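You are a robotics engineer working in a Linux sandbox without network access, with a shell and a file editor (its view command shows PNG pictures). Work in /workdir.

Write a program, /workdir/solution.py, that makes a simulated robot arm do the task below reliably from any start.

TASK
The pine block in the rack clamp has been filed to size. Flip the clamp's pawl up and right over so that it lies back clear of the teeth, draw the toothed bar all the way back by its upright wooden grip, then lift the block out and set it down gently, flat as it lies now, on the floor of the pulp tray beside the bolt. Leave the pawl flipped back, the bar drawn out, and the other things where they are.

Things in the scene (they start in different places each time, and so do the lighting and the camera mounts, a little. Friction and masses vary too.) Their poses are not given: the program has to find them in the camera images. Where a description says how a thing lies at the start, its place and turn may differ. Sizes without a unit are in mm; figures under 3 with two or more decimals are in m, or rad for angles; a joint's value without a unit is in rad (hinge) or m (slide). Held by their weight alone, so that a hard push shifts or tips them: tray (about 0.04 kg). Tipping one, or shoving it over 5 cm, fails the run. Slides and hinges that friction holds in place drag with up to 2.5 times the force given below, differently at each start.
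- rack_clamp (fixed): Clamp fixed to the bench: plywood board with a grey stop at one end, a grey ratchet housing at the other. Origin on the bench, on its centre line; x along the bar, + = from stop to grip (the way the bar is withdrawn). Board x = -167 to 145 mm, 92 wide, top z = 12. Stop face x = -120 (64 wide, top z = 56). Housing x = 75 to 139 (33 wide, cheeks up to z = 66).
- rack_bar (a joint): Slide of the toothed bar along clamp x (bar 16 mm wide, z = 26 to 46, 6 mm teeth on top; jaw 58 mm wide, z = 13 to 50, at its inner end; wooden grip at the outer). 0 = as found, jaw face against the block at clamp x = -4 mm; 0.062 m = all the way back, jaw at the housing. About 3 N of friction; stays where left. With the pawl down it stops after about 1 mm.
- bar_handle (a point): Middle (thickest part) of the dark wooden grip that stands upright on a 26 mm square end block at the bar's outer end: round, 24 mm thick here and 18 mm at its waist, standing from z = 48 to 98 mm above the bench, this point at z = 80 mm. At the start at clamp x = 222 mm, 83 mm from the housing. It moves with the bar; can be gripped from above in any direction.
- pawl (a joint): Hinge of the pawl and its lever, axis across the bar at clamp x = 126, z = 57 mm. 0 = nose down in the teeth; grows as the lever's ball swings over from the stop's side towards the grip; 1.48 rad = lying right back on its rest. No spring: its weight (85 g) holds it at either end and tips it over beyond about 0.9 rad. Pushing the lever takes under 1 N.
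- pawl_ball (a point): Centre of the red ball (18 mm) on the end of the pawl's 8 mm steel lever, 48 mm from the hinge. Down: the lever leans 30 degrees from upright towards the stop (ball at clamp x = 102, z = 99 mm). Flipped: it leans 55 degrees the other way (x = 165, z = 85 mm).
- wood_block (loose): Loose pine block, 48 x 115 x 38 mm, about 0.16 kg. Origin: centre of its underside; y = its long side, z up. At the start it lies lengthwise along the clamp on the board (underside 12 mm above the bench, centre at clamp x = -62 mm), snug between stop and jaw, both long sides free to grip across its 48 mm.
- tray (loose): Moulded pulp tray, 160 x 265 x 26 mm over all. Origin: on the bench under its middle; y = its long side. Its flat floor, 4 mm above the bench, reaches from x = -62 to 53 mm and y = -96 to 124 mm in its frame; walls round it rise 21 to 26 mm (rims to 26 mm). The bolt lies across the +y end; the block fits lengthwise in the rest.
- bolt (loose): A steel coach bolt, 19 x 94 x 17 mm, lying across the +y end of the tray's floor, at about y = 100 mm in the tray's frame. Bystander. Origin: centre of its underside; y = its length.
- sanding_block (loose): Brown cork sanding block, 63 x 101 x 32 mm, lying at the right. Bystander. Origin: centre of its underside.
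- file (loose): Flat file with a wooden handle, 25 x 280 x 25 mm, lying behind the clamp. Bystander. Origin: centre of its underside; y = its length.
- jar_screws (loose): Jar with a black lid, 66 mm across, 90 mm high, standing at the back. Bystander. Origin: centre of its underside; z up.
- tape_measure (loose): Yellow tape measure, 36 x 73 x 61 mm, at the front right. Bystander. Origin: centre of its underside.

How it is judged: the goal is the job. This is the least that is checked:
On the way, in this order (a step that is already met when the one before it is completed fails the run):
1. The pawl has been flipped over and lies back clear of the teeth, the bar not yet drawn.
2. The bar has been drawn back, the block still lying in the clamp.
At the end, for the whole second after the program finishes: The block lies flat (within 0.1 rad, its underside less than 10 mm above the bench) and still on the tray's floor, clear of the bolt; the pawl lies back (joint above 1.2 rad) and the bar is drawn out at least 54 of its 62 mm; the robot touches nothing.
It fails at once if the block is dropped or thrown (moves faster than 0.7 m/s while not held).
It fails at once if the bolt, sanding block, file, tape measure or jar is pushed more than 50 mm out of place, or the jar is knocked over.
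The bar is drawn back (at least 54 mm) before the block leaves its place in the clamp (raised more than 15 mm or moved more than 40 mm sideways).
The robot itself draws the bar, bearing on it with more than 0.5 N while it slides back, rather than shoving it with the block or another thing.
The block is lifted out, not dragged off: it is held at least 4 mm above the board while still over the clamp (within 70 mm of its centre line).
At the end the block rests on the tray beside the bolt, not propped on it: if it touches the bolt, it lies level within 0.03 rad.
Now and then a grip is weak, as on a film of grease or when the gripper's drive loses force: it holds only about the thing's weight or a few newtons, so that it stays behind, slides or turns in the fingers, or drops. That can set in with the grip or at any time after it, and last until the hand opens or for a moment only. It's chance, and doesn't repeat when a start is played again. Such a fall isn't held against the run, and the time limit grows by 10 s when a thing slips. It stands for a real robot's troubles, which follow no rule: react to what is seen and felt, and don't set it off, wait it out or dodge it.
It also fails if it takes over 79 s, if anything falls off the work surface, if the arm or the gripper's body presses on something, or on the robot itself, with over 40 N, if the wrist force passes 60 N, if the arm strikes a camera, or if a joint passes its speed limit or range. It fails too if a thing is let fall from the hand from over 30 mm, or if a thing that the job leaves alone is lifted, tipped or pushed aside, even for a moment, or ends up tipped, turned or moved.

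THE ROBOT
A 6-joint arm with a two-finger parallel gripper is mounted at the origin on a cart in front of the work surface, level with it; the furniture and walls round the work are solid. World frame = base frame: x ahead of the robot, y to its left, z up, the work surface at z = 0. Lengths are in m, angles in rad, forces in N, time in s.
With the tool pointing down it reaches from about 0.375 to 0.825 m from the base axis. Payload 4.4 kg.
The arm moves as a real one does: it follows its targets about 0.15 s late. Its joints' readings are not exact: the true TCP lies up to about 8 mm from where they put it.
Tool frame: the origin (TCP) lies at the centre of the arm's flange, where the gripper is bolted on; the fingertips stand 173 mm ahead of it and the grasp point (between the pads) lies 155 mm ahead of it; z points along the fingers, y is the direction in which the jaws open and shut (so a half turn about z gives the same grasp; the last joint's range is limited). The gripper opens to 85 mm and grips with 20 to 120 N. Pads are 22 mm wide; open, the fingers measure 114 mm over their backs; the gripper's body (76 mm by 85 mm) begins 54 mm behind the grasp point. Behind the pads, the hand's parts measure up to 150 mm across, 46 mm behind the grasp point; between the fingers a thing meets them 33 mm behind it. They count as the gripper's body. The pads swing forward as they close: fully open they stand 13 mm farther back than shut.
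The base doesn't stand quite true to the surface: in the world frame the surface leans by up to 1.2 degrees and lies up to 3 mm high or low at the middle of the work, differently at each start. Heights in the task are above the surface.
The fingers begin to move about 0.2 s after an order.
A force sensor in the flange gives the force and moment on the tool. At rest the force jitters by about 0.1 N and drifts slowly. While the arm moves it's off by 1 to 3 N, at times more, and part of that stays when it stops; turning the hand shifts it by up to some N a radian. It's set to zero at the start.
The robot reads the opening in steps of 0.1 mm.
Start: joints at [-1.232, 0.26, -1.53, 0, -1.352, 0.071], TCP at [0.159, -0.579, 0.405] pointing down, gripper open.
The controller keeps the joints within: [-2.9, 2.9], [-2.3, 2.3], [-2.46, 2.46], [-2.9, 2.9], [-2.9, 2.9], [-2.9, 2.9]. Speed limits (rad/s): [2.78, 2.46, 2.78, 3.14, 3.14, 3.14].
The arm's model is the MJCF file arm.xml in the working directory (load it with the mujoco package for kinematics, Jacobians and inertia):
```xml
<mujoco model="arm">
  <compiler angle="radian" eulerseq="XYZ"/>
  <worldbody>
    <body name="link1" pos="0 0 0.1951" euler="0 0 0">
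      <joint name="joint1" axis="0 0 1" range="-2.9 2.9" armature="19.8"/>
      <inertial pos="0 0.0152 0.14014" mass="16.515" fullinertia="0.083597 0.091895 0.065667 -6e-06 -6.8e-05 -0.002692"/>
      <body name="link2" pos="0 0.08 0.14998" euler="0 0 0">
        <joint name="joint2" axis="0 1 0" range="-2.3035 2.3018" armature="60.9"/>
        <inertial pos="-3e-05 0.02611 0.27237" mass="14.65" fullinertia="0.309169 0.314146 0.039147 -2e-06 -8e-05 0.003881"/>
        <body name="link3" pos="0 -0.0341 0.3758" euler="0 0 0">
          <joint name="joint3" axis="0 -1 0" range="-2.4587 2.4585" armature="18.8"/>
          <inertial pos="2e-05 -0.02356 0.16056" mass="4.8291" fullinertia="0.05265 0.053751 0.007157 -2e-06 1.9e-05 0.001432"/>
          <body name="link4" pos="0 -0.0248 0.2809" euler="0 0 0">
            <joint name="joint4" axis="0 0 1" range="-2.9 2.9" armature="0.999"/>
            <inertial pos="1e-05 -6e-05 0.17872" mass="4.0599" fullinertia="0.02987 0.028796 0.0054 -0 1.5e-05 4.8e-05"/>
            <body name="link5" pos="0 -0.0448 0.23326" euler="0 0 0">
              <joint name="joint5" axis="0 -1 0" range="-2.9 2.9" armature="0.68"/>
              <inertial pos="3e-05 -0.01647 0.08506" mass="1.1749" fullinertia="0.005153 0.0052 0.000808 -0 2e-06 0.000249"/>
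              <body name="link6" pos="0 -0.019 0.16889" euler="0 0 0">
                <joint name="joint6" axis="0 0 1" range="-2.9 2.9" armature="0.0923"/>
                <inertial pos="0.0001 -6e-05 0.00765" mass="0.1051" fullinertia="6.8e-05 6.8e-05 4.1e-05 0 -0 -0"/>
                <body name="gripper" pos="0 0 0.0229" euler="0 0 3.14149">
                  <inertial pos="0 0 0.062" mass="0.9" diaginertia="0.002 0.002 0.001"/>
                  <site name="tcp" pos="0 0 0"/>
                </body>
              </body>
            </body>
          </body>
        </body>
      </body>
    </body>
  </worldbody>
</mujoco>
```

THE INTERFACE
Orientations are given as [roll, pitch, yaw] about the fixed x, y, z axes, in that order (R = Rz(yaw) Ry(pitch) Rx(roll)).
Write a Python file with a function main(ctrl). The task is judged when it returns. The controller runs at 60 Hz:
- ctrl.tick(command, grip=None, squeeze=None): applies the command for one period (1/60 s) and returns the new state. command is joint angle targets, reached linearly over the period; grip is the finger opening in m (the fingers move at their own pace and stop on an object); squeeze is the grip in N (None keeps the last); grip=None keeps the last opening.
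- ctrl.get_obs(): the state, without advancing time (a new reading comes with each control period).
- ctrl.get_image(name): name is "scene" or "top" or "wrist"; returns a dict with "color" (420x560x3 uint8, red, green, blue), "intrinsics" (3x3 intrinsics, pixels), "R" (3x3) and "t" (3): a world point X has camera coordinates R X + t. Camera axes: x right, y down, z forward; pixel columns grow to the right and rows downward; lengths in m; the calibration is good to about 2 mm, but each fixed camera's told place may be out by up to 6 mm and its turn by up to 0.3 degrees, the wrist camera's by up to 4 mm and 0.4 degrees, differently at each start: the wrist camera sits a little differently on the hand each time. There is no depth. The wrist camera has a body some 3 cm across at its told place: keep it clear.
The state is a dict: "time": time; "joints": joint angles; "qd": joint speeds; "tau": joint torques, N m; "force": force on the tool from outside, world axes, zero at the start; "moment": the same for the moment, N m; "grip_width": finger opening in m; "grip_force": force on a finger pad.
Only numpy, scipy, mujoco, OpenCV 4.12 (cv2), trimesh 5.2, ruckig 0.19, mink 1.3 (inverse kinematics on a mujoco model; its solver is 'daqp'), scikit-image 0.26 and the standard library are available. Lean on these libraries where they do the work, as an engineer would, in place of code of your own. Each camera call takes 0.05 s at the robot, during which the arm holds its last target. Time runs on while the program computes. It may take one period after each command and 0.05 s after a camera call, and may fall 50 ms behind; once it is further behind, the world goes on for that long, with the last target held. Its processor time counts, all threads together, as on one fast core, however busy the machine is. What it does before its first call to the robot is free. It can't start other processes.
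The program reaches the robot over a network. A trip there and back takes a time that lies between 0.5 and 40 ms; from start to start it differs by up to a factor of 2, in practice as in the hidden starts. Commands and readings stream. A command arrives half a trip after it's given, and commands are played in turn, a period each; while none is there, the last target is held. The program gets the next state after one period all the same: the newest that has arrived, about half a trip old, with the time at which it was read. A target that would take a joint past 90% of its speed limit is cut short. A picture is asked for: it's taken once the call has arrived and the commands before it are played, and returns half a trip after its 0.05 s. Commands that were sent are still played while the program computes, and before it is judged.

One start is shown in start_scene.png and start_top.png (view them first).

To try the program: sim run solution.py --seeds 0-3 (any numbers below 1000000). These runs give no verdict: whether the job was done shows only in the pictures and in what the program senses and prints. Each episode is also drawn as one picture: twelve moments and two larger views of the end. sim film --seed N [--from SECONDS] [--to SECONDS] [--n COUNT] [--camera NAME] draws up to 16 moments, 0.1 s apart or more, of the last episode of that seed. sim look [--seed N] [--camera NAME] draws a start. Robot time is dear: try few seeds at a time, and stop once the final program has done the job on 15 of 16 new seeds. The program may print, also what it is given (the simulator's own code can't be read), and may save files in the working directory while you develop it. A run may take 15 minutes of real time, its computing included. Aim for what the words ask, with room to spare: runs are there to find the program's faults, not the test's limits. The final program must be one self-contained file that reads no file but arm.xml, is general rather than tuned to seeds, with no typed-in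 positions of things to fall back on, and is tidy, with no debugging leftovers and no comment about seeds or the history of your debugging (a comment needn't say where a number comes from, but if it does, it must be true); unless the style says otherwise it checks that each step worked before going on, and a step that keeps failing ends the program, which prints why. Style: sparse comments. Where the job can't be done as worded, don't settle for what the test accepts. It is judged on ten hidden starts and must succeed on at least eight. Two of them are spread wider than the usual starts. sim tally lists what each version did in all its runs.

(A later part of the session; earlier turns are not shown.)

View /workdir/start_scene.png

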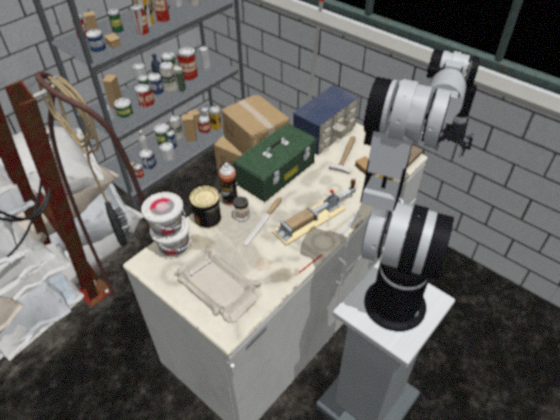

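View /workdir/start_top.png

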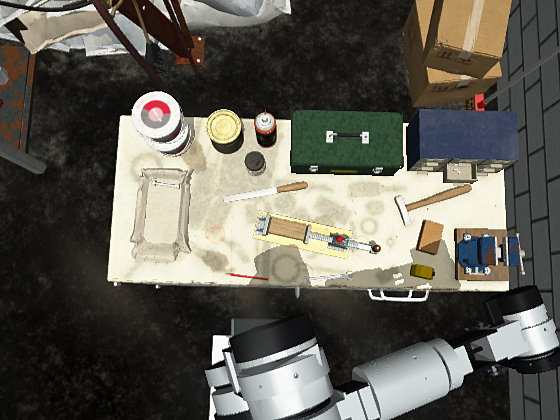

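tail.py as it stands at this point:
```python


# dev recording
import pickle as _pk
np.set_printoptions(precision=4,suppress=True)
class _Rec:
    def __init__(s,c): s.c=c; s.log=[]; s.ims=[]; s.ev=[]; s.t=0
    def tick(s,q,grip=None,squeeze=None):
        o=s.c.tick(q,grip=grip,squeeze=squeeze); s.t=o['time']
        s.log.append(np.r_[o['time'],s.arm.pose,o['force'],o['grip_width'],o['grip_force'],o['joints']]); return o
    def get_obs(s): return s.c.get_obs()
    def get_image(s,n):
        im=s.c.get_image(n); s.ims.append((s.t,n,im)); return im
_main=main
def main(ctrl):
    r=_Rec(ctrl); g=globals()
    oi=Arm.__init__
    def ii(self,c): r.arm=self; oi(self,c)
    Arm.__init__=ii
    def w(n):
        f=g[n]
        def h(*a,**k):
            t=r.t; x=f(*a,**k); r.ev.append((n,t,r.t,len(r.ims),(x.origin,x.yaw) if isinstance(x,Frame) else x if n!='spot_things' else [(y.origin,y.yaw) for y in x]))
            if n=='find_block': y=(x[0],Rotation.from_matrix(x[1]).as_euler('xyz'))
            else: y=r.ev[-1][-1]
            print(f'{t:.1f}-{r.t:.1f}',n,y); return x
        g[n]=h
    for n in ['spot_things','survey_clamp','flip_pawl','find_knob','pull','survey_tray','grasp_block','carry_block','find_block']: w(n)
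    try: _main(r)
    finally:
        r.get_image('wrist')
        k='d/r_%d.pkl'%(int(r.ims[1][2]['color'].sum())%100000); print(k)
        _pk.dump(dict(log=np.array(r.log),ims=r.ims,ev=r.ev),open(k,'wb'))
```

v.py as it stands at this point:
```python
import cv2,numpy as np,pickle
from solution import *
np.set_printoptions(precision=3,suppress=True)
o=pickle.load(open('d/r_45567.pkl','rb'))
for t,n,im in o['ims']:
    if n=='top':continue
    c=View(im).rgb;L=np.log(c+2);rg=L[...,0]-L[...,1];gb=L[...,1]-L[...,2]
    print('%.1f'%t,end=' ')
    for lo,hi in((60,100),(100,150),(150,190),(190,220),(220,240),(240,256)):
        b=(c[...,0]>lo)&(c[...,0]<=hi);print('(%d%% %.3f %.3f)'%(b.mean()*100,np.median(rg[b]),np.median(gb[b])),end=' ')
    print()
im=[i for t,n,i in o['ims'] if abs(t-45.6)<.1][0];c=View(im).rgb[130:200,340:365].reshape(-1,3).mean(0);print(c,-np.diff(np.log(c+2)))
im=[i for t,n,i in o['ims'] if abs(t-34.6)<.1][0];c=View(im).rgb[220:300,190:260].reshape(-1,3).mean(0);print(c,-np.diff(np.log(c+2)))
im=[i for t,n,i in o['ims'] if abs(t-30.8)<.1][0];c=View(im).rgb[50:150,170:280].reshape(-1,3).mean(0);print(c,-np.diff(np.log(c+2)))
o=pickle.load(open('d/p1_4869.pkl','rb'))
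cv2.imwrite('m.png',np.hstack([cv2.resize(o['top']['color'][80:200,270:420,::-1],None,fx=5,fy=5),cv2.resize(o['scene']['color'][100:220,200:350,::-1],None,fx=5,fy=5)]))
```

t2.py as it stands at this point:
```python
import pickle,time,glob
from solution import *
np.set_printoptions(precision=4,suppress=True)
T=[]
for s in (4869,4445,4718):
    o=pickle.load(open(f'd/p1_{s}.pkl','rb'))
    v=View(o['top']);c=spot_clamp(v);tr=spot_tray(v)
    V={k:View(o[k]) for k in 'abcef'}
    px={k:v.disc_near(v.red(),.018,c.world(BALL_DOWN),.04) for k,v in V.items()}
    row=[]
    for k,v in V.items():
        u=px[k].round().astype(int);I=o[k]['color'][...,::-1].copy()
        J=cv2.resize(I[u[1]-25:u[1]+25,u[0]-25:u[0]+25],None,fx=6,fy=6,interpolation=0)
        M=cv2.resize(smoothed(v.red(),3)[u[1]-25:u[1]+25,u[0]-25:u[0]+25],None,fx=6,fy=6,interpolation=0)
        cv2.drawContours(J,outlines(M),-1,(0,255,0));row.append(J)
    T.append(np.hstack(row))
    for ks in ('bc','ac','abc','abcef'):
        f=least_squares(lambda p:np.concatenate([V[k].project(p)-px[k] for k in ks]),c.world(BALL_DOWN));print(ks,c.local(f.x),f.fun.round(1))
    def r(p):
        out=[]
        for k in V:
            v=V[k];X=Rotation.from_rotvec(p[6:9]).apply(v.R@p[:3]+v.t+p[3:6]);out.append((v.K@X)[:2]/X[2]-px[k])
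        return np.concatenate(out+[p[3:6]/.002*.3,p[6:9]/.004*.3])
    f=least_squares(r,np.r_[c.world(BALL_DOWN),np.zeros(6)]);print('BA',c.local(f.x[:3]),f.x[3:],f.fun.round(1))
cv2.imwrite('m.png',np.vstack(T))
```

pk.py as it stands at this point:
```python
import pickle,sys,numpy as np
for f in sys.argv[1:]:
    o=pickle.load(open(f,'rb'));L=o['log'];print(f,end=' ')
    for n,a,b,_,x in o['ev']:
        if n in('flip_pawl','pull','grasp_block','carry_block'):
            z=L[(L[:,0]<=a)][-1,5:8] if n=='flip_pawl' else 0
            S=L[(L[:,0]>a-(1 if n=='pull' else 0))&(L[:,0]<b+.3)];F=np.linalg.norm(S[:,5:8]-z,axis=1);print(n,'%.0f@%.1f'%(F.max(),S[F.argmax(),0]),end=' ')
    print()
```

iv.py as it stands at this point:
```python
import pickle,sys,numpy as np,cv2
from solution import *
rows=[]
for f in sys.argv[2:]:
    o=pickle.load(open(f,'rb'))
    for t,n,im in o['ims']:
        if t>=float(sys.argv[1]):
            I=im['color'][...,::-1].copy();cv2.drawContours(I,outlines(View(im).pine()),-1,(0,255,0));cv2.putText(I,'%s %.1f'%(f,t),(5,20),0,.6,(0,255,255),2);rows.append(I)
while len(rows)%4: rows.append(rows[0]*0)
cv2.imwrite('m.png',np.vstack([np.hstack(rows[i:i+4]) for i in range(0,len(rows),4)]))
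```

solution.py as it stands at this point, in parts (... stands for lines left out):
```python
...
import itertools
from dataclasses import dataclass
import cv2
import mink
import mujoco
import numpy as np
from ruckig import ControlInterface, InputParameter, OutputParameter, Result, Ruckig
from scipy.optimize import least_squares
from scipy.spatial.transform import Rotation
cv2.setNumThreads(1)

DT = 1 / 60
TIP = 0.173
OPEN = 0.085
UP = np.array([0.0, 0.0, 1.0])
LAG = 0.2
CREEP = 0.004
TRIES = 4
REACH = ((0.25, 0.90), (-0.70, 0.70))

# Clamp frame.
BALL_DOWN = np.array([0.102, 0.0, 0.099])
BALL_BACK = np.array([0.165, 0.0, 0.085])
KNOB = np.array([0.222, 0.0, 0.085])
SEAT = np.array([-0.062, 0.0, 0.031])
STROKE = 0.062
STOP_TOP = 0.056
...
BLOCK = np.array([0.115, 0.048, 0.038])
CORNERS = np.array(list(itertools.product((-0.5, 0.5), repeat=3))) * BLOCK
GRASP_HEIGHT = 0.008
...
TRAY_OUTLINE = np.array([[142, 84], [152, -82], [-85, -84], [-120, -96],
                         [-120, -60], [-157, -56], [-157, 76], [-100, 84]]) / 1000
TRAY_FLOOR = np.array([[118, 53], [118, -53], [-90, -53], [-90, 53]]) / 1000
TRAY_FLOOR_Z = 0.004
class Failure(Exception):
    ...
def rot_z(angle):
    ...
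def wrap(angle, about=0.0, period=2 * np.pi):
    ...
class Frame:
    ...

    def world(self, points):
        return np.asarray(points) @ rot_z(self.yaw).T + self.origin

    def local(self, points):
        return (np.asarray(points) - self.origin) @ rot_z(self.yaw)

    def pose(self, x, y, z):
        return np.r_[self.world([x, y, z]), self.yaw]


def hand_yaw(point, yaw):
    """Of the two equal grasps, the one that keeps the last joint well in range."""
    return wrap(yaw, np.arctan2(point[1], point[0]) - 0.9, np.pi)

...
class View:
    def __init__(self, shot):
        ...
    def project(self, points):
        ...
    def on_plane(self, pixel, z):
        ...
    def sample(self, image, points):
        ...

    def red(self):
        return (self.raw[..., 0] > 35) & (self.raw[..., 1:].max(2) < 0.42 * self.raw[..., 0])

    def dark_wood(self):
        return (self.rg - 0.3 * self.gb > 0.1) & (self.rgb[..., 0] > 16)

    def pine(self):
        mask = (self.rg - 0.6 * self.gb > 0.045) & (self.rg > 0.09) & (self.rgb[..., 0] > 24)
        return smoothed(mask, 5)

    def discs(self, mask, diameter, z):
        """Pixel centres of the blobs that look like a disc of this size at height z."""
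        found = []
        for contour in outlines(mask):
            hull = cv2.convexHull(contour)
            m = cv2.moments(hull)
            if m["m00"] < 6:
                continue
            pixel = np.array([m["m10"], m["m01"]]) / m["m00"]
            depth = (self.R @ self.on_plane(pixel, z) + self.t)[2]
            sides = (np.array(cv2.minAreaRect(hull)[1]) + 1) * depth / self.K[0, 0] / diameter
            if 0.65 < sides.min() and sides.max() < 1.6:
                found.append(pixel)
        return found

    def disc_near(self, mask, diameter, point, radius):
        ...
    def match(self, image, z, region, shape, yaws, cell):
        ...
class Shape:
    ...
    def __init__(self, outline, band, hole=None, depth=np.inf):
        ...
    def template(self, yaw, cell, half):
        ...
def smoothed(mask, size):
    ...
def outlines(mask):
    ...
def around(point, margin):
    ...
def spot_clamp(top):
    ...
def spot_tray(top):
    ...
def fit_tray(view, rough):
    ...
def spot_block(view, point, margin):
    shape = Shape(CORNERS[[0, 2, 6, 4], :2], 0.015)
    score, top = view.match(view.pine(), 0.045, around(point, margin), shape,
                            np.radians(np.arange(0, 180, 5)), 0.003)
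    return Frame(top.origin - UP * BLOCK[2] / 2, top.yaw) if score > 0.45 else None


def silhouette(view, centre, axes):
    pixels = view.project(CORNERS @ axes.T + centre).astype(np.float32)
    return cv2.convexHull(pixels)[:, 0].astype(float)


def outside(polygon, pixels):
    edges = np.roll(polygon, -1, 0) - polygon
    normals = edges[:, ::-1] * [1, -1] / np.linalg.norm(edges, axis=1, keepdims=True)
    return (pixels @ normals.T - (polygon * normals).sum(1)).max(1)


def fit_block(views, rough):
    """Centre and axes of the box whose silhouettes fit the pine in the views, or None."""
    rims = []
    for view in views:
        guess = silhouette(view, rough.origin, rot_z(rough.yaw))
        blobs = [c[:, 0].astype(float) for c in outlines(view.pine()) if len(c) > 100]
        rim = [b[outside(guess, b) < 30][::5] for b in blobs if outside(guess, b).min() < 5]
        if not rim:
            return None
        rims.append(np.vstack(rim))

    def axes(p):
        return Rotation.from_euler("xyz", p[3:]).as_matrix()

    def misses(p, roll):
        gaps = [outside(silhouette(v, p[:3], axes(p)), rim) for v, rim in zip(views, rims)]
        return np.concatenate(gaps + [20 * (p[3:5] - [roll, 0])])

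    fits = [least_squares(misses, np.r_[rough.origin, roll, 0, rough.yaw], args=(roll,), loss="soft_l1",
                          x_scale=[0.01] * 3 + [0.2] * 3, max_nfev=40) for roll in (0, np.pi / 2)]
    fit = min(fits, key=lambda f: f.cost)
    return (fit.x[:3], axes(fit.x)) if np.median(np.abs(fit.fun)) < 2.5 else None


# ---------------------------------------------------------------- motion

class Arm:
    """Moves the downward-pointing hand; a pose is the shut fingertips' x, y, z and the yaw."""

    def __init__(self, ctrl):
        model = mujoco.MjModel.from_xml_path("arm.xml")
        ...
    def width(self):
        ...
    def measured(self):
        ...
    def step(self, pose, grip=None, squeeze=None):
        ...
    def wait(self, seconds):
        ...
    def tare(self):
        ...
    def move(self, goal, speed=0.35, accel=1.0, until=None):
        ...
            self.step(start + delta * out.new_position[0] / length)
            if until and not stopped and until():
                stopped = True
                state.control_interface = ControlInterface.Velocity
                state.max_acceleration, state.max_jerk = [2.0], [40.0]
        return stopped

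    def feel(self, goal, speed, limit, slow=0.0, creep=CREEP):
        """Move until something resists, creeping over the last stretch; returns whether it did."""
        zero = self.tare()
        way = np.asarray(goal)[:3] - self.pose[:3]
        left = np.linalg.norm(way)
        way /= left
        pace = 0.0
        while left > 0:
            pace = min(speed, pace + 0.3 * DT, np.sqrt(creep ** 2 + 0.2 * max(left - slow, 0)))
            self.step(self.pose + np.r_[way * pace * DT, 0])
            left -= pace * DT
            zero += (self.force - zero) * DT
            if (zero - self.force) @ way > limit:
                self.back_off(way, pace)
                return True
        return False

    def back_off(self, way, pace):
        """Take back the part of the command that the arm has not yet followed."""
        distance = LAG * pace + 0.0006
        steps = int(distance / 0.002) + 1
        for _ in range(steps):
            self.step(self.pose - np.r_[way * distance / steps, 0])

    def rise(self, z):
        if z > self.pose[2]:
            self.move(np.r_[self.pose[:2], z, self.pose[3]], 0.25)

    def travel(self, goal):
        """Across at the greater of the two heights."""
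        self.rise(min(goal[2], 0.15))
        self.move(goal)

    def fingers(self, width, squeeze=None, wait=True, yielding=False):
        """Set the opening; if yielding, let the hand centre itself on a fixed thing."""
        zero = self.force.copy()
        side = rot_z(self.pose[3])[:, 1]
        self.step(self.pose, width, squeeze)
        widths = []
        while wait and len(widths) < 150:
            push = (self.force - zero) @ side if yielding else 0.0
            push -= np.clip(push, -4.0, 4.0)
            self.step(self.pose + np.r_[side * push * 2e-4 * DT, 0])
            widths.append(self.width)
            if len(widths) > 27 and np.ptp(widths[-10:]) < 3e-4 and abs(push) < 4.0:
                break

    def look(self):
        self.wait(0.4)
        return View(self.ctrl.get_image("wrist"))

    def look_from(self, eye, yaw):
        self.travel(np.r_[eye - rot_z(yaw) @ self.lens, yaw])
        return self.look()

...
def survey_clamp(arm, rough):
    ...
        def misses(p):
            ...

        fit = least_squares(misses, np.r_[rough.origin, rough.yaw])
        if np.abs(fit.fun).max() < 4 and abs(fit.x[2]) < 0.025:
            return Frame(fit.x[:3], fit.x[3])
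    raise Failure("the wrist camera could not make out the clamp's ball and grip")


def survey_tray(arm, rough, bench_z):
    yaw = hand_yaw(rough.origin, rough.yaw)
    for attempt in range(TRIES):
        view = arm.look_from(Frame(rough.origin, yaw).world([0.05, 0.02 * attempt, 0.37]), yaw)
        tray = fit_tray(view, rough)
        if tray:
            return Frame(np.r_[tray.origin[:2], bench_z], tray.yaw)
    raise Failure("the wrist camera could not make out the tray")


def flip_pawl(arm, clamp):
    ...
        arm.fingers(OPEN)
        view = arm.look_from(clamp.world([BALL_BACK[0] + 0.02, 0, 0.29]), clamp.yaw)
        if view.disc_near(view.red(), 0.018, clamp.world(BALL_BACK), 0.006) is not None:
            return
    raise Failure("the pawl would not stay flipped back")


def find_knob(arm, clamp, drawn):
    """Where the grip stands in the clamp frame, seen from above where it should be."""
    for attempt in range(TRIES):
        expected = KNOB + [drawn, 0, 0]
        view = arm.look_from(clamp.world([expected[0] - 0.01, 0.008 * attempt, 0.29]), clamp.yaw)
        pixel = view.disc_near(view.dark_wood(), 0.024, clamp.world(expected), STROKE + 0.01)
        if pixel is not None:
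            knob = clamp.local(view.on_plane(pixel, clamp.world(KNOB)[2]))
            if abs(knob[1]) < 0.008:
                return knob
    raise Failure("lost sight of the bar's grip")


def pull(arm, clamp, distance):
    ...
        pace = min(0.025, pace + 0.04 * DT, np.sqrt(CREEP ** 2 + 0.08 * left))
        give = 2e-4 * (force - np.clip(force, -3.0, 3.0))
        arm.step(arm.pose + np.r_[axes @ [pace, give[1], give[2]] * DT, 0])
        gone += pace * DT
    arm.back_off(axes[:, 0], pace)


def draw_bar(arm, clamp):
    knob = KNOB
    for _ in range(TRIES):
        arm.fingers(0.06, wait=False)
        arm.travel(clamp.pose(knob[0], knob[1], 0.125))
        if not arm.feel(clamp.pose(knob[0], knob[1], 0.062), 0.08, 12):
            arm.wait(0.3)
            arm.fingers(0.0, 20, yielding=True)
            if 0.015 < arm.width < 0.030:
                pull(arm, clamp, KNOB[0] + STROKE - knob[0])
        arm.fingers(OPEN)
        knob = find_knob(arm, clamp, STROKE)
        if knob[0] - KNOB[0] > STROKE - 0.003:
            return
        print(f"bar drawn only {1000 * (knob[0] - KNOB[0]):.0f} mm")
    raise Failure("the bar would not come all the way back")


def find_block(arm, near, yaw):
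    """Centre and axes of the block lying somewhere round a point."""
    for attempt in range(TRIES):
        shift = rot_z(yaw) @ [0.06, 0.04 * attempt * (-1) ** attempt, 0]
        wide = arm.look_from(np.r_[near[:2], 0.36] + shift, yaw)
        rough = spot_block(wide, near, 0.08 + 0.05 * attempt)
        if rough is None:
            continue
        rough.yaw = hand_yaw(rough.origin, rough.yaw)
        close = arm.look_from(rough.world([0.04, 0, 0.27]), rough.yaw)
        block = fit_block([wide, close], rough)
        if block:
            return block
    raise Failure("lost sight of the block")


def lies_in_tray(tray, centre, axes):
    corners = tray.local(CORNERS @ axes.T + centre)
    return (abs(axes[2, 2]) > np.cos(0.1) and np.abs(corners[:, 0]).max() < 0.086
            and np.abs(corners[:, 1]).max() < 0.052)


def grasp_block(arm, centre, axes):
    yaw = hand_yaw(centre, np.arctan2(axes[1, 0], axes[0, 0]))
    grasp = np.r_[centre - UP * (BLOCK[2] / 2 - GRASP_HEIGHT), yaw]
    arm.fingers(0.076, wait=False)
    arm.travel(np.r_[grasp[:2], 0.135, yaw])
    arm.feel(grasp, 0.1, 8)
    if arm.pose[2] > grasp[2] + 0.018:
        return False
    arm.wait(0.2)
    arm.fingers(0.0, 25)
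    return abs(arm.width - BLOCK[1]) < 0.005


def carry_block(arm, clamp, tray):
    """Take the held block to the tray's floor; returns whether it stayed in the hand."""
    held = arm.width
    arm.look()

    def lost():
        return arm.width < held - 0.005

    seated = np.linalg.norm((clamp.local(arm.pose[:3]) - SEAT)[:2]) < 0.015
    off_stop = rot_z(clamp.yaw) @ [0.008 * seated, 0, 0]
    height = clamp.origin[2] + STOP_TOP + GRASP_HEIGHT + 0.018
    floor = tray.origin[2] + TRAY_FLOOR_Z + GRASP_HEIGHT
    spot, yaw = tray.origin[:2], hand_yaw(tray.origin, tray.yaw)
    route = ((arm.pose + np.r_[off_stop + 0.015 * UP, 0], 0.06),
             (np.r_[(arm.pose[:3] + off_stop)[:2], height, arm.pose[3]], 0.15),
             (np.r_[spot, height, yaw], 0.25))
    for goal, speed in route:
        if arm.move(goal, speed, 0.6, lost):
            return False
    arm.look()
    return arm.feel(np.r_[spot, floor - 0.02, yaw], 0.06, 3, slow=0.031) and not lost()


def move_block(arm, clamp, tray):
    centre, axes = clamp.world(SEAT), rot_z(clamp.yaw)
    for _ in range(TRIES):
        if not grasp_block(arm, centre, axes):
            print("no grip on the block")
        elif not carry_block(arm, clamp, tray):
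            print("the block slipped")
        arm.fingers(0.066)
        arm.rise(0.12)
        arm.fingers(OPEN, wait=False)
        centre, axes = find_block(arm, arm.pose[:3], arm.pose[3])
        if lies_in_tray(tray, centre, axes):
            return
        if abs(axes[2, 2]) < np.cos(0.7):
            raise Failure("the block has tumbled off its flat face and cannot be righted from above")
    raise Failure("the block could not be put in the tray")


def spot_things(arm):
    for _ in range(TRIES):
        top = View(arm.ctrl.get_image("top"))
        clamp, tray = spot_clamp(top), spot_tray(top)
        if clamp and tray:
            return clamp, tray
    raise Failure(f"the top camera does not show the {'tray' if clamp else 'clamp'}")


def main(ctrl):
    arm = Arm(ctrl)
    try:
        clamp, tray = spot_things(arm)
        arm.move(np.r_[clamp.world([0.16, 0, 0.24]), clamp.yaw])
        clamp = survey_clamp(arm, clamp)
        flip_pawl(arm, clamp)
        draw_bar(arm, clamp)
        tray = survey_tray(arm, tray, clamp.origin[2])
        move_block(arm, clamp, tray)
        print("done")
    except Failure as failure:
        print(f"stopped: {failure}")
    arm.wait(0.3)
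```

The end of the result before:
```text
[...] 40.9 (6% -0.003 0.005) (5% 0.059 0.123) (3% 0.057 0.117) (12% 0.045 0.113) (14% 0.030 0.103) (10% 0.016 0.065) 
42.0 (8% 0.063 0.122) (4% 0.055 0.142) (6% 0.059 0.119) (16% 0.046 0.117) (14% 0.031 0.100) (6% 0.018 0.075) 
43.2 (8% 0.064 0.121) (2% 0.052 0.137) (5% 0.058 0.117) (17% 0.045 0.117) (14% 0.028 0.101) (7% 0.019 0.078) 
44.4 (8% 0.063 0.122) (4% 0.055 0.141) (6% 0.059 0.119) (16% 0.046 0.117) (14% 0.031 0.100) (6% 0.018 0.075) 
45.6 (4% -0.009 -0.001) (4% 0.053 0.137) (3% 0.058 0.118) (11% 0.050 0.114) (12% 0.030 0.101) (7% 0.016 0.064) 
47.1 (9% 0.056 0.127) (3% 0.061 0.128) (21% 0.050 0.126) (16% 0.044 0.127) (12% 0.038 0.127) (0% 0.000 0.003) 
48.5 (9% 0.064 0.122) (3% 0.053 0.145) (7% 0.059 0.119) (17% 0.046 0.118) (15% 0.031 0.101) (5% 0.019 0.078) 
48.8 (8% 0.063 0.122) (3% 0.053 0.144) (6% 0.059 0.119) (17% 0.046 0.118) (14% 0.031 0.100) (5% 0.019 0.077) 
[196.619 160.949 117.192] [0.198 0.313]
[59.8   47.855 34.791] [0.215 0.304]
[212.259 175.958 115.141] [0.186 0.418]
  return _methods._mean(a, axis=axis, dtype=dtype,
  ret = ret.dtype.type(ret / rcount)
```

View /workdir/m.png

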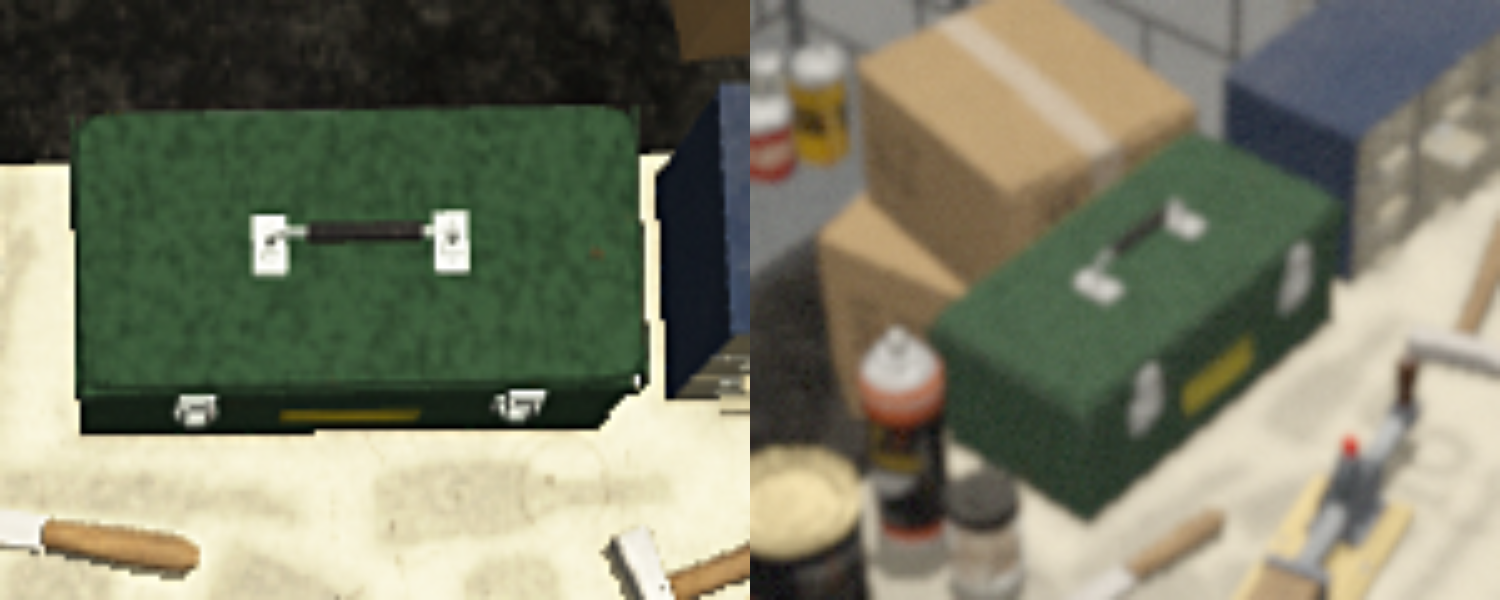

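```bash
cd /workdir; python - <<'E'
s=open('solution.py').read()
def rep(a,b):
    global s
    assert a in s,a
    s=s.replace(a,b)
def cut(a,b,new):
    global s
    i=s.index(a);j=s.index(b,i);s=s[:i]+new+s[j:]
cut('    def pine(self):','    def discs(','''    def pine(self):
        """How much browner than bench and plywood each pixel is; the block is at about 0.06."""
        return np.where((self.rg > 0.09) & (self.rgb[..., 0] > 24), self.rg - 0.6 * self.gb, 0)

''')
rep('''view.match(view.pine(), 0.045, around(point, margin), shape,
                            np.radians(np.arange(0, 180, 5)), 0.003)''','''view.match(np.clip(view.pine() / 0.05, 0, 1), 0.045, around(point, margin), shape,
                            np.radians(np.arange(0, 180, 5)), 0.003)''')
rep("if score > 0.45 else","if score > 0.4 else")
cut('def fit_block(','# ---------------------------------------------------------------- motion','''def block_rim(view, rough, level, last_row):
    guess = silhouette(view, rough.origin, rot_z(rough.yaw))
    blobs = [c[:, 0].astype(float) for c in outlines(smoothed(view.pine() > level, 5)) if len(c) > 100]
    rim = np.vstack([np.empty((0, 2))] + [b for b in blobs if outside(guess, b).min() < 5])
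    return rim[(outside(guess, rim) < 45) & (rim[:, 1] < last_row)][::4]


def fit_block(views, rough, rolls=(0, np.pi / 2), last_row=np.inf):
    """The box whose silhouettes best fit the pine in the views, or None."""
    def box(p):
        return Box(p[:3], Rotation.from_euler("xyz", p[3:]).as_matrix())

    def misses(p, rims, roll):
        corners = box(p).corners
        gaps = [outside(silhouette(view, corners), rim) for view, rim in zip(views, rims)]
        return np.concatenate(gaps + [20 * (p[3:5] - [roll, 0])])

    best = (1.5, None)
    for level in (0.015, 0.03, 0.045):
        rims = [block_rim(view, rough, level, last_row) for view in views]
        if min(map(len, rims)) < 40:
            continue
        for roll in rolls:
            fit = least_squares(misses, np.r_[rough.origin, roll, 0, rough.yaw], args=(rims, roll),
                                loss="soft_l1", x_scale=[0.01] * 3 + [0.2] * 3, max_nfev=30)
            error = np.minimum(np.abs(fit.fun), 4).mean()
            if error < best[0]:
                best = (error, box(fit.x))
    return best[1]


''')
rep("silhouette(view, rough.origin, rot_z(rough.yaw))","silhouette(view, rough.world(CORNERS))")
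rep('''def silhouette(view, centre, axes):
    pixels = view.project(CORNERS @ axes.T + centre).astype(np.float32)
    return cv2.convexHull(pixels)[:, 0].astype(float)''','''def silhouette(view, corners):
    return cv2.convexHull(view.project(corners).astype(np.float32))[:, 0].astype(float)''')
rep('''    def pose(self, x, y, z):
        return np.r_[self.world([x, y, z]), self.yaw]
''','''    def pose(self, x, y, z, turn=0.0):
        return np.r_[self.world([x, y, z]), self.yaw + turn]


@dataclass
class Box:
    centre: np.ndarray
    axes: np.ndarray

    @property
    def corners(self):
        return CORNERS @ self.axes.T + self.centre

    @property
    def tilt(self):
        return np.arccos(min(abs(self.axes[2, 2]), 1.0))

    @property
    def yaw(self):
        return np.arctan2(self.axes[1, 0], self.axes[0, 0])
''')
rep("def feel(self, goal, speed, limit, slow=0.0, creep=CREEP):","def feel(self, goal, speed, limit, slow=0.0, creep=0.004, until=None):")
rep("CREEP = 0.004\n","")
rep('''            if (zero - self.force) @ way > limit:
                self.back_off(way, pace)
                return True
        return False

    def back_off(self, way, pace):
        """Take back the part of the command that the arm has not yet followed."""
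        distance = LAG * pace + 0.0006
        steps = int(distance / 0.002) + 1
        for _ in range(steps):
            self.step(self.pose - np.r_[way * distance / steps, 0])
''','''            if (zero - self.force) @ way > limit or (until and until()):
                # The arm is stiff: take back at once what it has not yet followed.
                ahead = LAG * pace + 0.0006
                steps = int(ahead / 0.002) + 1
                for _ in range(steps):
                    self.step(self.pose - np.r_[way * ahead / steps, 0])
                return True
        return False
''')
rep('''"""Move until something resists, creeping over the last stretch; returns whether it did."""''','''"""Move until something resists, creeping over the last stretch; returns whether it stopped."""''')
cut('    def travel(','    def look(','''    def travel(self, goal):
        self.rise(min(goal[2], 0.14))
        self.move(goal)

    def fingers(self, width, squeeze=None, wait=True):
        self.step(self.pose, width, squeeze)
        widths = []
        while wait and len(widths) < 90 and (len(widths) < 27 or np.ptp(widths[-8:]) > 3e-4):
            self.step(self.pose)
            widths.append(self.width)

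''')
rep('''    def look(self):
        self.wait(0.4)
        return''','''    def look(self, settle=0.4):
        self.wait(settle)
        return''')
cut('def pull(','def spot_things','''def draw_bar(arm, clamp):
    """Straddle the grip and draw it with one pad; squeezing it would set the arm against the slide."""
    gap, play = 0.044, 0.010
    turn = wrap(clamp.yaw + np.pi / 2, 0.0, np.pi) - clamp.yaw
    x = KNOB[0]
    for _ in range(TRIES):
        arm.fingers(gap, 60, wait=False)
        arm.travel(clamp.pose(x, 0, 0.135, turn))
        if not arm.feel(clamp.pose(x, 0, 0.067, turn), 0.06, 8):
            arm.feel(clamp.pose(KNOB[0] + STROKE + play + 0.009, 0, 0.067, turn), 0.035, 11, slow=0.014)
            arm.move(arm.pose - np.r_[rot_z(clamp.yaw) @ [play, 0, 0], 0], 0.1, 0.4)
        arm.rise(clamp.origin[2] + 0.125)
        arm.fingers(OPEN, wait=False)
        x = find_knob(arm, clamp)
        if x - KNOB[0] > STROKE - 0.003:
            return
        print(f"the bar is out only {1000 * (x - KNOB[0]):.0f} mm")
    raise Failure("the bar would not come all the way back")


def find_block(arm):
    """The block, lying somewhere below the hand."""
    near, yaw = arm.pose[:3], arm.pose[3]
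    for attempt in range(TRIES):
        shift = rot_z(yaw) @ [0.06, 0.04 * attempt * (-1) ** attempt, 0]
        wide = arm.look_from(np.r_[near[:2], 0.36] + shift, yaw)
        rough = spot_block(wide, near, 0.10 + 0.05 * attempt)
        if rough is None:
            continue
        rough.yaw = hand_yaw(rough.origin, rough.yaw)
        close = arm.look_from(rough.world([0.04, 0, 0.27]), rough.yaw)
        block = fit_block([wide, close], rough)
        if block:
            return block
    raise Failure("lost sight of the block")


def held_block(arm):
    """How far the block hangs below the fingertips, and its tilt; as gripped if not seen."""
    view = arm.look(0.0)
    tip = view.eye - rot_z(arm.pose[3]) @ arm.lens
    rough = Frame(tip + UP * (BLOCK[2] / 2 - GRASP_HEIGHT), arm.pose[3])
    block = fit_block([view], rough, rolls=[0], last_row=view.project(tip)[1] - 20)
    return (tip[2] - block.corners[:, 2].min(), block.tilt) if block else (GRASP_HEIGHT, 0.0)


def lies_in_tray(tray, block):
    reach = np.abs(tray.local(block.corners)).max(0)
    return block.tilt < 0.1 and reach[0] < 0.086 and reach[1] < 0.052


def in_clamp(clamp, block):
    x, y, _ = clamp.local(block.centre) - SEAT
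    return -0.01 < x < STROKE and abs(y) < 0.015 and abs(wrap(block.yaw - clamp.yaw, 0, np.pi)) < 0.15


def grasp_block(arm, block, sides_free):
    grasp = np.r_[block.centre - UP * (BLOCK[2] / 2 - GRASP_HEIGHT), hand_yaw(block.centre, block.yaw)]
    arm.fingers(0.076, wait=False)
    arm.travel(np.r_[grasp[:2], 0.135, grasp[3]])
    arm.feel(grasp, 0.1, 5, slow=0.0 if sides_free else 0.04, creep=0.01)
    if arm.pose[2] > grasp[2] + 0.018:
        return False
    arm.wait(0.2)
    arm.fingers(0.0, 20)
    return abs(arm.width - BLOCK[1]) < 0.005


def set_down(arm, floor, doubt, lost):
    """Lower the held block until it rests; a tilted one is pressed until it swings flat."""
    hang, tilt = held_block(arm)
    goal = np.r_[arm.pose[:2], floor - doubt - 0.006, arm.pose[3]]
    stopped = arm.feel(goal, 0.05, 3 if tilt < 0.15 else 10, slow=hang + 2 * doubt + 0.006, until=lost)
    return stopped and not lost()


def carry_block(arm, clamp, tray):
    """Take the held block to the tray's floor; returns whether it stayed firm in the hand."""
    held = arm.width

    def lost():
        return arm.width < held - 0.003

    hang, _ = held_block(arm)
    rest = arm.pose[2] - hang
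    from_seat = np.linalg.norm((clamp.local(arm.pose[:3]) - SEAT)[:2])
    start = arm.pose[:2] + rot_z(clamp.yaw)[:2, 0] * (0.012 if from_seat < 0.01 else 0.0)
    height = clamp.origin[2] + STOP_TOP + hang + 0.018
    yaw = arm.pose[3]
    if (arm.move(np.r_[start, arm.pose[2] + 0.02, yaw], 0.08, 0.5, lost)
            or arm.move(np.r_[start, max(height, arm.pose[2]), yaw], 0.12, 0.5, lost)):
        return False
    if held_block(arm)[0] > hang + 0.006:
        set_down(arm, rest, 0.004, lost)
        return False
    # End first over the stop and the rim, so that a fall there does not roll it over.
    for goal_yaw in (yaw, hand_yaw(tray.origin, tray.yaw)):
        if arm.move(np.r_[tray.origin[:2], arm.pose[2], goal_yaw], 0.25, 0.6, lost):
            return False
    return set_down(arm, tray.origin[2] + TRAY_FLOOR_Z, 0.012, lost)


def move_block(arm, clamp, tray):
    block = Box(clamp.world(SEAT), rot_z(clamp.yaw))
    for _ in range(TRIES):
        if not grasp_block(arm, block, in_clamp(clamp, block)):
            print("no grip on the block")
        elif not carry_block(arm, clamp, tray):
            print("the block slipped")
        arm.fingers(0.066)
        arm.rise(0.12)
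        arm.fingers(OPEN, wait=False)
        block = find_block(arm)
        if lies_in_tray(tray, block):
            return
        if block.tilt > 0.7:
            raise Failure("the block has tumbled off its flat face and cannot be righted from above")
    raise Failure("the block could not be put in the tray")


''')
cut('def find_knob(','def draw_bar','''def find_knob(arm, clamp):
    """Clamp x of the grip, seen from above the end of its stroke."""
    end = KNOB + [STROKE, 0, 0]
    for attempt in range(TRIES):
        view = arm.look_from(clamp.world([end[0] - 0.01, 0.008 * attempt, 0.29]), clamp.yaw)
        pixel = view.disc_near(view.dark_wood(), 0.024, clamp.world(end), STROKE + 0.01)
        if pixel is not None:
            x, y, _ = clamp.local(view.on_plane(pixel, clamp.world(KNOB)[2]))
            if abs(y) < 0.008:
                return x
    raise Failure("lost sight of the bar's grip")


''')
open('solution.py','w').write(s)
t=open('tail.py').read()
t=t.replace("x if n!='spot_things'","(x.centre,Rotation.from_matrix(x.axes).as_euler('xyz')) if isinstance(x,Box) else x if n!='spot_things'").replace("            if n=='find_block': y=(x[0],Rotation.from_matrix(x[1]).as_euler('xyz'))\n            else: y=","            y=").replace("'pull'","'draw_bar','held_block','set_down'").replace("print(f'{t:.1f}-{r.t:.1f}',n,y)","n in('spot_things','flip_pawl','draw_bar') or print(f'{t:.1f}-{r.t:.1f}',n,str(y).replace('np.float64','').replace('array',''))")
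open('tail.py','w').write(t)
E
sed -i "s/'pull','grasp_block','carry_block'/'draw_bar','grasp_block','carry_block','set_down'/" pk.py
sed -i "s/View(im).pine()/smoothed(View(im).pine()>.03,5)/" iv.py
cat > t3.py <<'E'
import pickle,time,glob
from solution import *
np.set_printoptions(precision=4,suppress=True)
om=View.match
def m(self,*a):
    r=om(self,*a);m.s=r[0];return r
View.match=m
for f in ['d/r_28108.pkl','d/r_45567.pkl','d/r_23437.pkl']:
    o=pickle.load(open(f,'rb'));I=o['ims'];L=o['log']
    ev={e[0]:e for e in o['ev']};k=ev['survey_tray'][3]
    print(f,fit_tray(View(I[k-1][2]),Frame(*ev['spot_things'][4][1])),m.s)
    class A: pass
    for t,n,im in I[k:k+2]:
        a=A();a.pose=L[L[:,0]<=t][-1,1:5];a.lens=np.array([.0832,-.0255,.1415]);a.look=lambda s:View(im)
        t0=time.process_time();print(held_block(a),time.process_time()-t0)
    w,c=View(I[k+2][2]),View(I[k+3][2]);t0=time.process_time();r=spot_block(w,a.pose[:3],.1);b=fit_block([w,c],r);print(m.s,b.centre,b.tilt,b.yaw,time.process_time()-t0)
for s in (4869,4445,4718):
    o=pickle.load(open(f'd/p1_{s}.pkl','rb'));c=Frame(*o['clamp'])
    V={k:View(o[k]) for k in 'ad'}
    r=spot_block(V['a'],c.world(SEAT),.1);b=fit_block([V['a'],V['d']],r);print(m.s,b and (c.local(b.centre),b.tilt))
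E
python t3.py
```

```text
d/r_28108.pkl Frame(origin=array([0.512, 0.273, 0.02 ]), yaw=np.float64(0.0)) 0.39722657203674316
(np.float64(0.013512237023457777), np.float64(0.00016928823045612448)) 0.044724635000000124
(np.float64(0.012582455049067603), np.float64(0.0022420822216736233)) 0.051194648999999925
0.9101728200912476 [0.5098 0.2762 0.0238] 0.004926220247511649 0.0011095924060312403 0.06440389000000013
d/r_45567.pkl Frame(origin=array([0.515, 0.39 , 0.02 ]), yaw=np.float64(0.0)) 0.4237576127052307
(np.float64(0.013823499521179613), np.float64(0.019394329581907017)) 0.04377562299999993
(np.float64(0.010517048621459663), np.float64(0.007384726903394126)) 0.039834171000000085
0.8456261157989502 [0.5116 0.3901 0.0224] 0.0001966036340818186 0.002687839982231348 0.056418053999999884
d/r_23437.pkl Frame(origin=array([0.527, 0.405, 0.02 ]), yaw=np.float64(-0.13962634015954636)) 0.4739179313182831
(0.008, 0.0) 0.03009073299999998
(np.float64(0.010693449089636653), np.float64(0.01367612135399136)) 0.03388987599999993
0.8848549723625183 [0.5243 0.4057 0.0216] 0.0014805784717015307 3.022142555491752 0.06029842600000013
0.8473408818244934 (array([-0.0589,  0.0107,  0.0334]), np.float64(0.0017785350746931502))
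0.7149366140365601 None
0.8317234516143799 (array([-0.0726, -0.0029,  0.0265]), np.float64(0.0))
```

```bash
cd /workdir; cat > v.py <<'E'
import pickle
from solution import *
o=pickle.load(open('d/r_23437.pkl','rb'));ev={e[0]:e for e in o['ev']};k=ev['survey_tray'][3]
p=pickle.load(open('d/p1_4445.pkl','rb'))
rows=[]
for im in (o['ims'][k][2],p['a'],p['d']):
    r=[];v=View(im)
    for l in (.015,.03,.045,.06):
        I=im['color'][...,::-1].copy();cv2.drawContours(I,outlines(smoothed(v.pine()>l,5)),-1,(0,255,0));r.append(I[:,100:450])
    rows.append(np.hstack(r))
cv2.imwrite('m.png',np.vstack(rows))
E
python v.py
```

View /workdir/m.png

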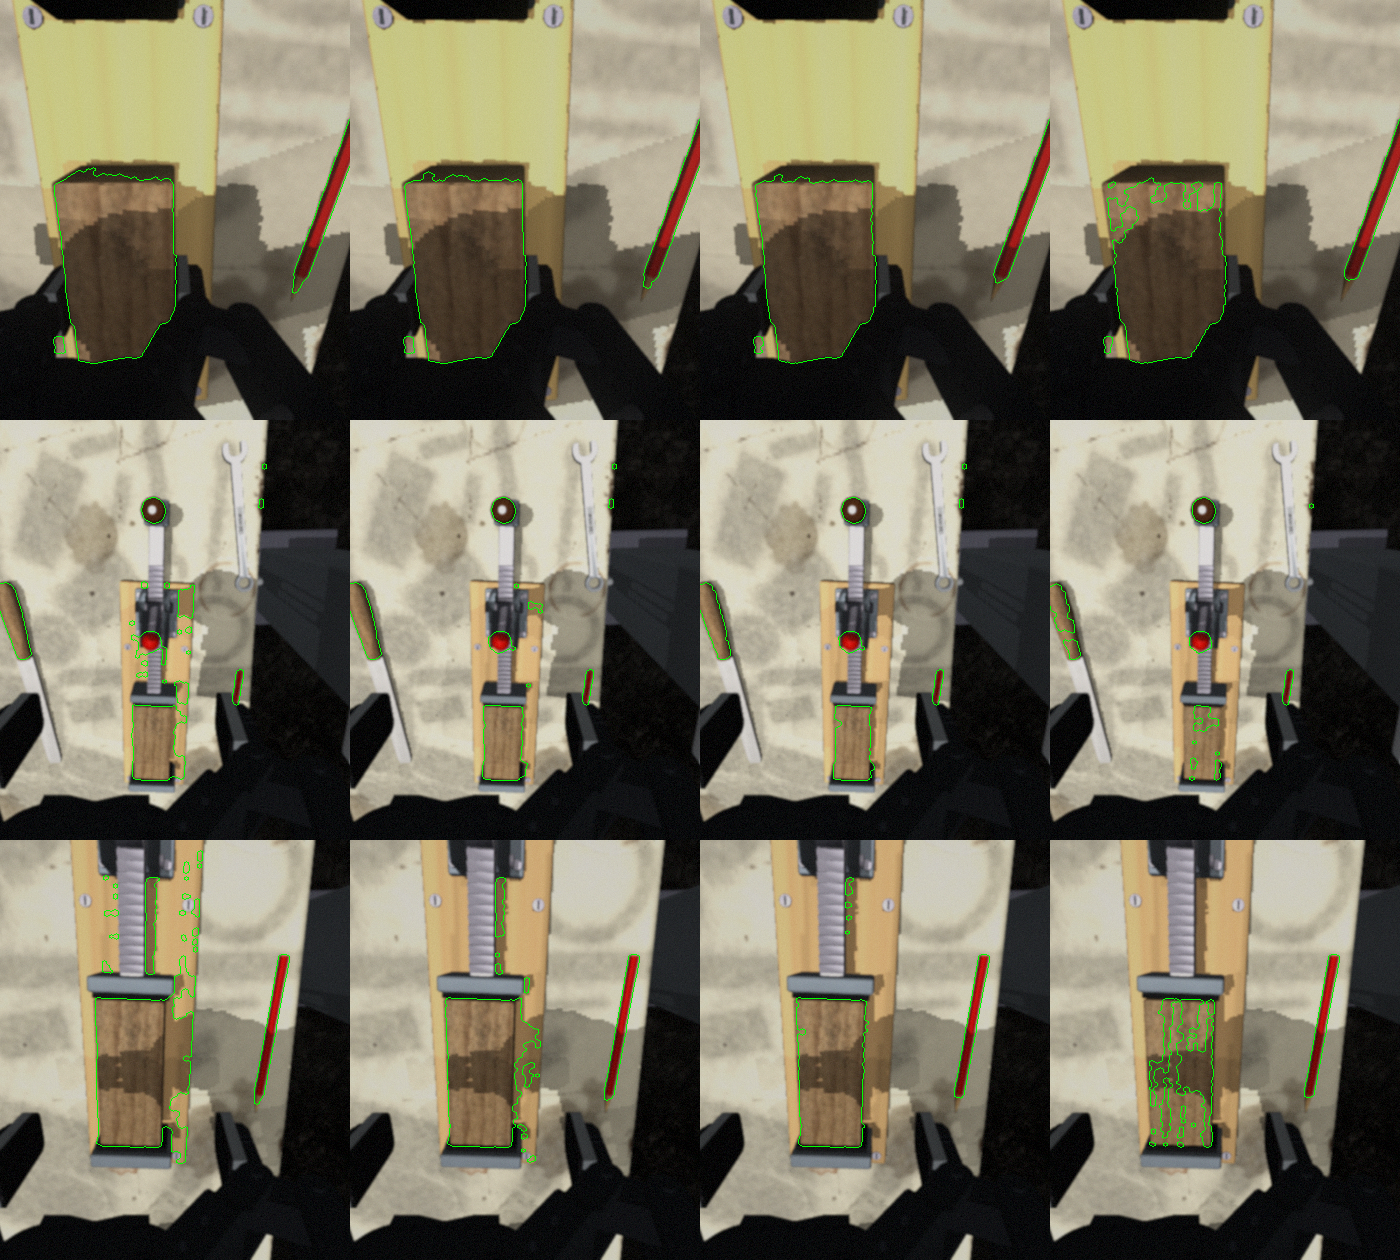

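```bash
cd /workdir; python - <<'E'
s=open('solution.py').read()
def rep(a,b):
    global s
    assert a in s,a
    s=s.replace(a,b)
rep('''        corners = box(p).corners
        gaps = [outside(silhouette(view, corners), rim) for view, rim in zip(views, rims)]
        return''','''        corners = box(p).corners
        top = corners[np.argsort(corners[:, 2])[4:]]
        gaps = []
        for view, rim in zip(views, rims):
            # A dark or hidden side leaves the top face's edge as the rim.
            whole, face = (outside(silhouette(view, c), rim) for c in (corners, top))
            gaps.append(np.where(np.abs(whole) <= np.abs(face), whole, face))
        return''')
rep("best = (1.5, None)","best = (2.0, None)")
rep('''"""How far the block hangs below the fingertips, and its tilt; as gripped if not seen."""''','''"""How far the block hangs below the fingertips, and its tilt, or None if it is not seen."""''')
rep("if block else (GRASP_HEIGHT, 0.0)","if block else None")
rep("hang, tilt = held_block(arm)","hang, tilt = held_block(arm) or (2 * GRASP_HEIGHT, 0.0)")
rep('''    hang, _ = held_block(arm)
''','''    gripped = held_block(arm)
    hang = gripped[0] if gripped else GRASP_HEIGHT
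''')
rep('''    if held_block(arm)[0] > hang + 0.006:
''','''    lifted = held_block(arm)
    if gripped and lifted and lifted[0] > hang + 0.007:
''')
open('solution.py','w').write(s)
E
python t3.py; cat solution.py tail.py > dev.py; sim run dev.py --seeds 1,5,6,7
```

```text
d/r_28108.pkl Frame(origin=array([0.512, 0.273, 0.02 ]), yaw=np.float64(0.0)) 0.39722657203674316
(np.float64(0.01441840420150486), np.float64(0.0014984631916962385)) 0.05424276199999989
(np.float64(0.011476886967980313), np.float64(0.007889471890300669)) 0.05092344900000012
0.9101728200912476 [0.5098 0.2761 0.0244] 0.0005920664249884458 0.01462844265335998 0.10510767100000007
d/r_45567.pkl Frame(origin=array([0.515, 0.39 , 0.02 ]), yaw=np.float64(0.0)) 0.4237576127052307
(np.float64(0.013889092356957802), np.float64(0.03205910680374452)) 0.038738290000000175
(np.float64(0.011389693086182387), np.float64(0.008234062720289745)) 0.03741196899999988
0.8456261157989502 [0.5116 0.39   0.0225] 0.00036495468527500456 0.0034097973627833155 0.09477100299999996
d/r_23437.pkl Frame(origin=array([0.527, 0.405, 0.02 ]), yaw=np.float64(-0.13962634015954636)) 0.4739179313182831
(np.float64(0.015424458600080862), np.float64(0.008153704072380698)) 0.04373955400000007
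(np.float64(0.010638750385500592), np.float64(0.03483810540498671)) 0.060922517000000065
0.8848549723625183 [0.5246 0.4049 0.0217] 7.838643355565785e-05 3.0452935399602272 0.0743522270000001
0.8473408818244934 (array([-0.0582,  0.0101,  0.0329]), np.float64(0.019587246838674775))
0.7149366140365601 (array([-0.0674,  0.0068,  0.0405]), np.float64(0.013552797986834291))
0.8317234516143799 (array([-0.0713, -0.0033,  0.0273]), np.float64(0.004543230749662006))
seed 1: ran (47.93 s, 0.07 s of it while the program computed)
  peaks (forces smoothed over 0.04 s; joint_speed as a share of its limit): {'wrist_N': 21.85, 'joint_speed': 0.5}
  printed:
    2.0-4.5 survey_clamp (([ 0.4988, -0.107 ,  0.0058]), (-1.3432846507421952))
    22.1-24.4 find_knob 0.28462133009222945
    24.4-27.1 survey_tray (([0.512 , 0.273 , 0.0058]), (0.0))
    27.1-31.4 grasp_block True
    31.4-31.4 held_block None
    32.8-32.8 held_block ((0.011014308951925844), (0.028207959753286934))
    36.6-36.6 held_block ((0.010209847007201067), (0.030145343287751737))
    36.6-42.1 set_down True
    31.4-42.1 carry_block True
    43.4-46.1 find_block (([0.5091, 0.2762, 0.0233]), ([-0.0001, -0.0001,  0.0018]))
    done
    d/r_28108.pkl
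seed 5: ran (45.59 s, 0.05 s of it while the program computed)
  peaks (forces smoothed over 0.04 s; joint_speed as a share of its limit): {'wrist_N': 21.78, 'joint_speed': 0.51}
  printed:
    1.8-4.3 survey_clamp (([ 0.4833, -0.1052, -0.0023]), (-1.6796514632367276))
    20.9-23.3 find_knob 0.28457242589538095
    23.3-26.1 survey_tray (([ 0.5   ,  0.312 , -0.0023]), (-0.08726646259971647))
    26.1-30.6 grasp_block True
    30.6-30.6 held_block ((0.007696584038235844), (0.0002073394479188487))
    32.0-32.0 held_block ((0.00905284043326035), (2.045573965507198e-05))
    36.2-36.2 held_block ((0.010683962985758716), (0.039973453103298695))
    36.2-39.8 set_down True
    30.6-39.8 carry_block True
    41.1-43.8 find_block (([0.4968, 0.3103, 0.0262]), ([-0.0001, -0.    , -0.0877]))
    done
    d/r_86695.pkl
seed 6: ran (47.95 s)
  peaks (forces smoothed over 0.04 s; joint_speed as a share of its limit): {'wrist_N': 20.8, 'joint_speed': 0.52}
  printed:
    2.0-4.5 survey_clamp (([0.4493, 0.0118, 0.0097]), (-1.6325092504428642))
    21.7-23.9 find_knob 0.2850544101728615
    23.9-26.5 survey_tray (([0.5   , 0.372 , 0.0097]), (0.16580627893946132))
    26.5-31.1 grasp_block True
    31.1-31.1 held_block ((0.015297045526708481), (0.06483711398547028))
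    32.5-32.5 held_block ((0.01073686010071169), (0.002344801252000356))
    36.7-36.7 held_block ((0.011597637752384274), (0.0043358458163902))
    36.7-42.3 set_down True
    31.1-42.3 carry_block True
    43.5-46.2 find_block (([0.4979, 0.3695, 0.0321]), ([-0.0089,  0.    ,  0.1684]))
    done
    d/r_47949.pkl
seed 7: ran (46.33 s, 0.06 s of it while the program computed)
  peaks (forces smoothed over 0.04 s; joint_speed as a share of its limit): {'wrist_N': 23.72, 'joint_speed': 0.52}
  printed:
    2.1-4.6 survey_clamp (([0.4714, 0.018 , 0.004 ]), (-1.8127101504212069))
    22.0-24.3 find_knob 0.2847315924401282
    24.3-26.8 survey_tray (([0.533, 0.339, 0.004]), (0.12217304763960307))
    26.8-31.5 grasp_block True
    31.5-31.5 held_block None
    32.9-32.9 held_block ((-0.015402790103259956), (0.017327891650542975))
    37.1-37.1 held_block ((0.009673051403378152), (0.058963285787732675))
    37.1-40.6 set_down True
    31.5-40.6 carry_block True
    41.9-44.6 find_block (([0.5287, 0.3396, 0.031 ]), ([0.    , 0.0103, 0.1262]))
    done
    d/r_41212.pkl
seed 1 drawn, picture: /workdir/pics/film_13_1.png
seed 5 drawn, picture: /workdir/pics/film_13_5.png
seed 6 drawn, picture: /workdir/pics/film_13_6.png
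seed 7 drawn, picture: /workdir/pics/film_13_7.png
4 run
```

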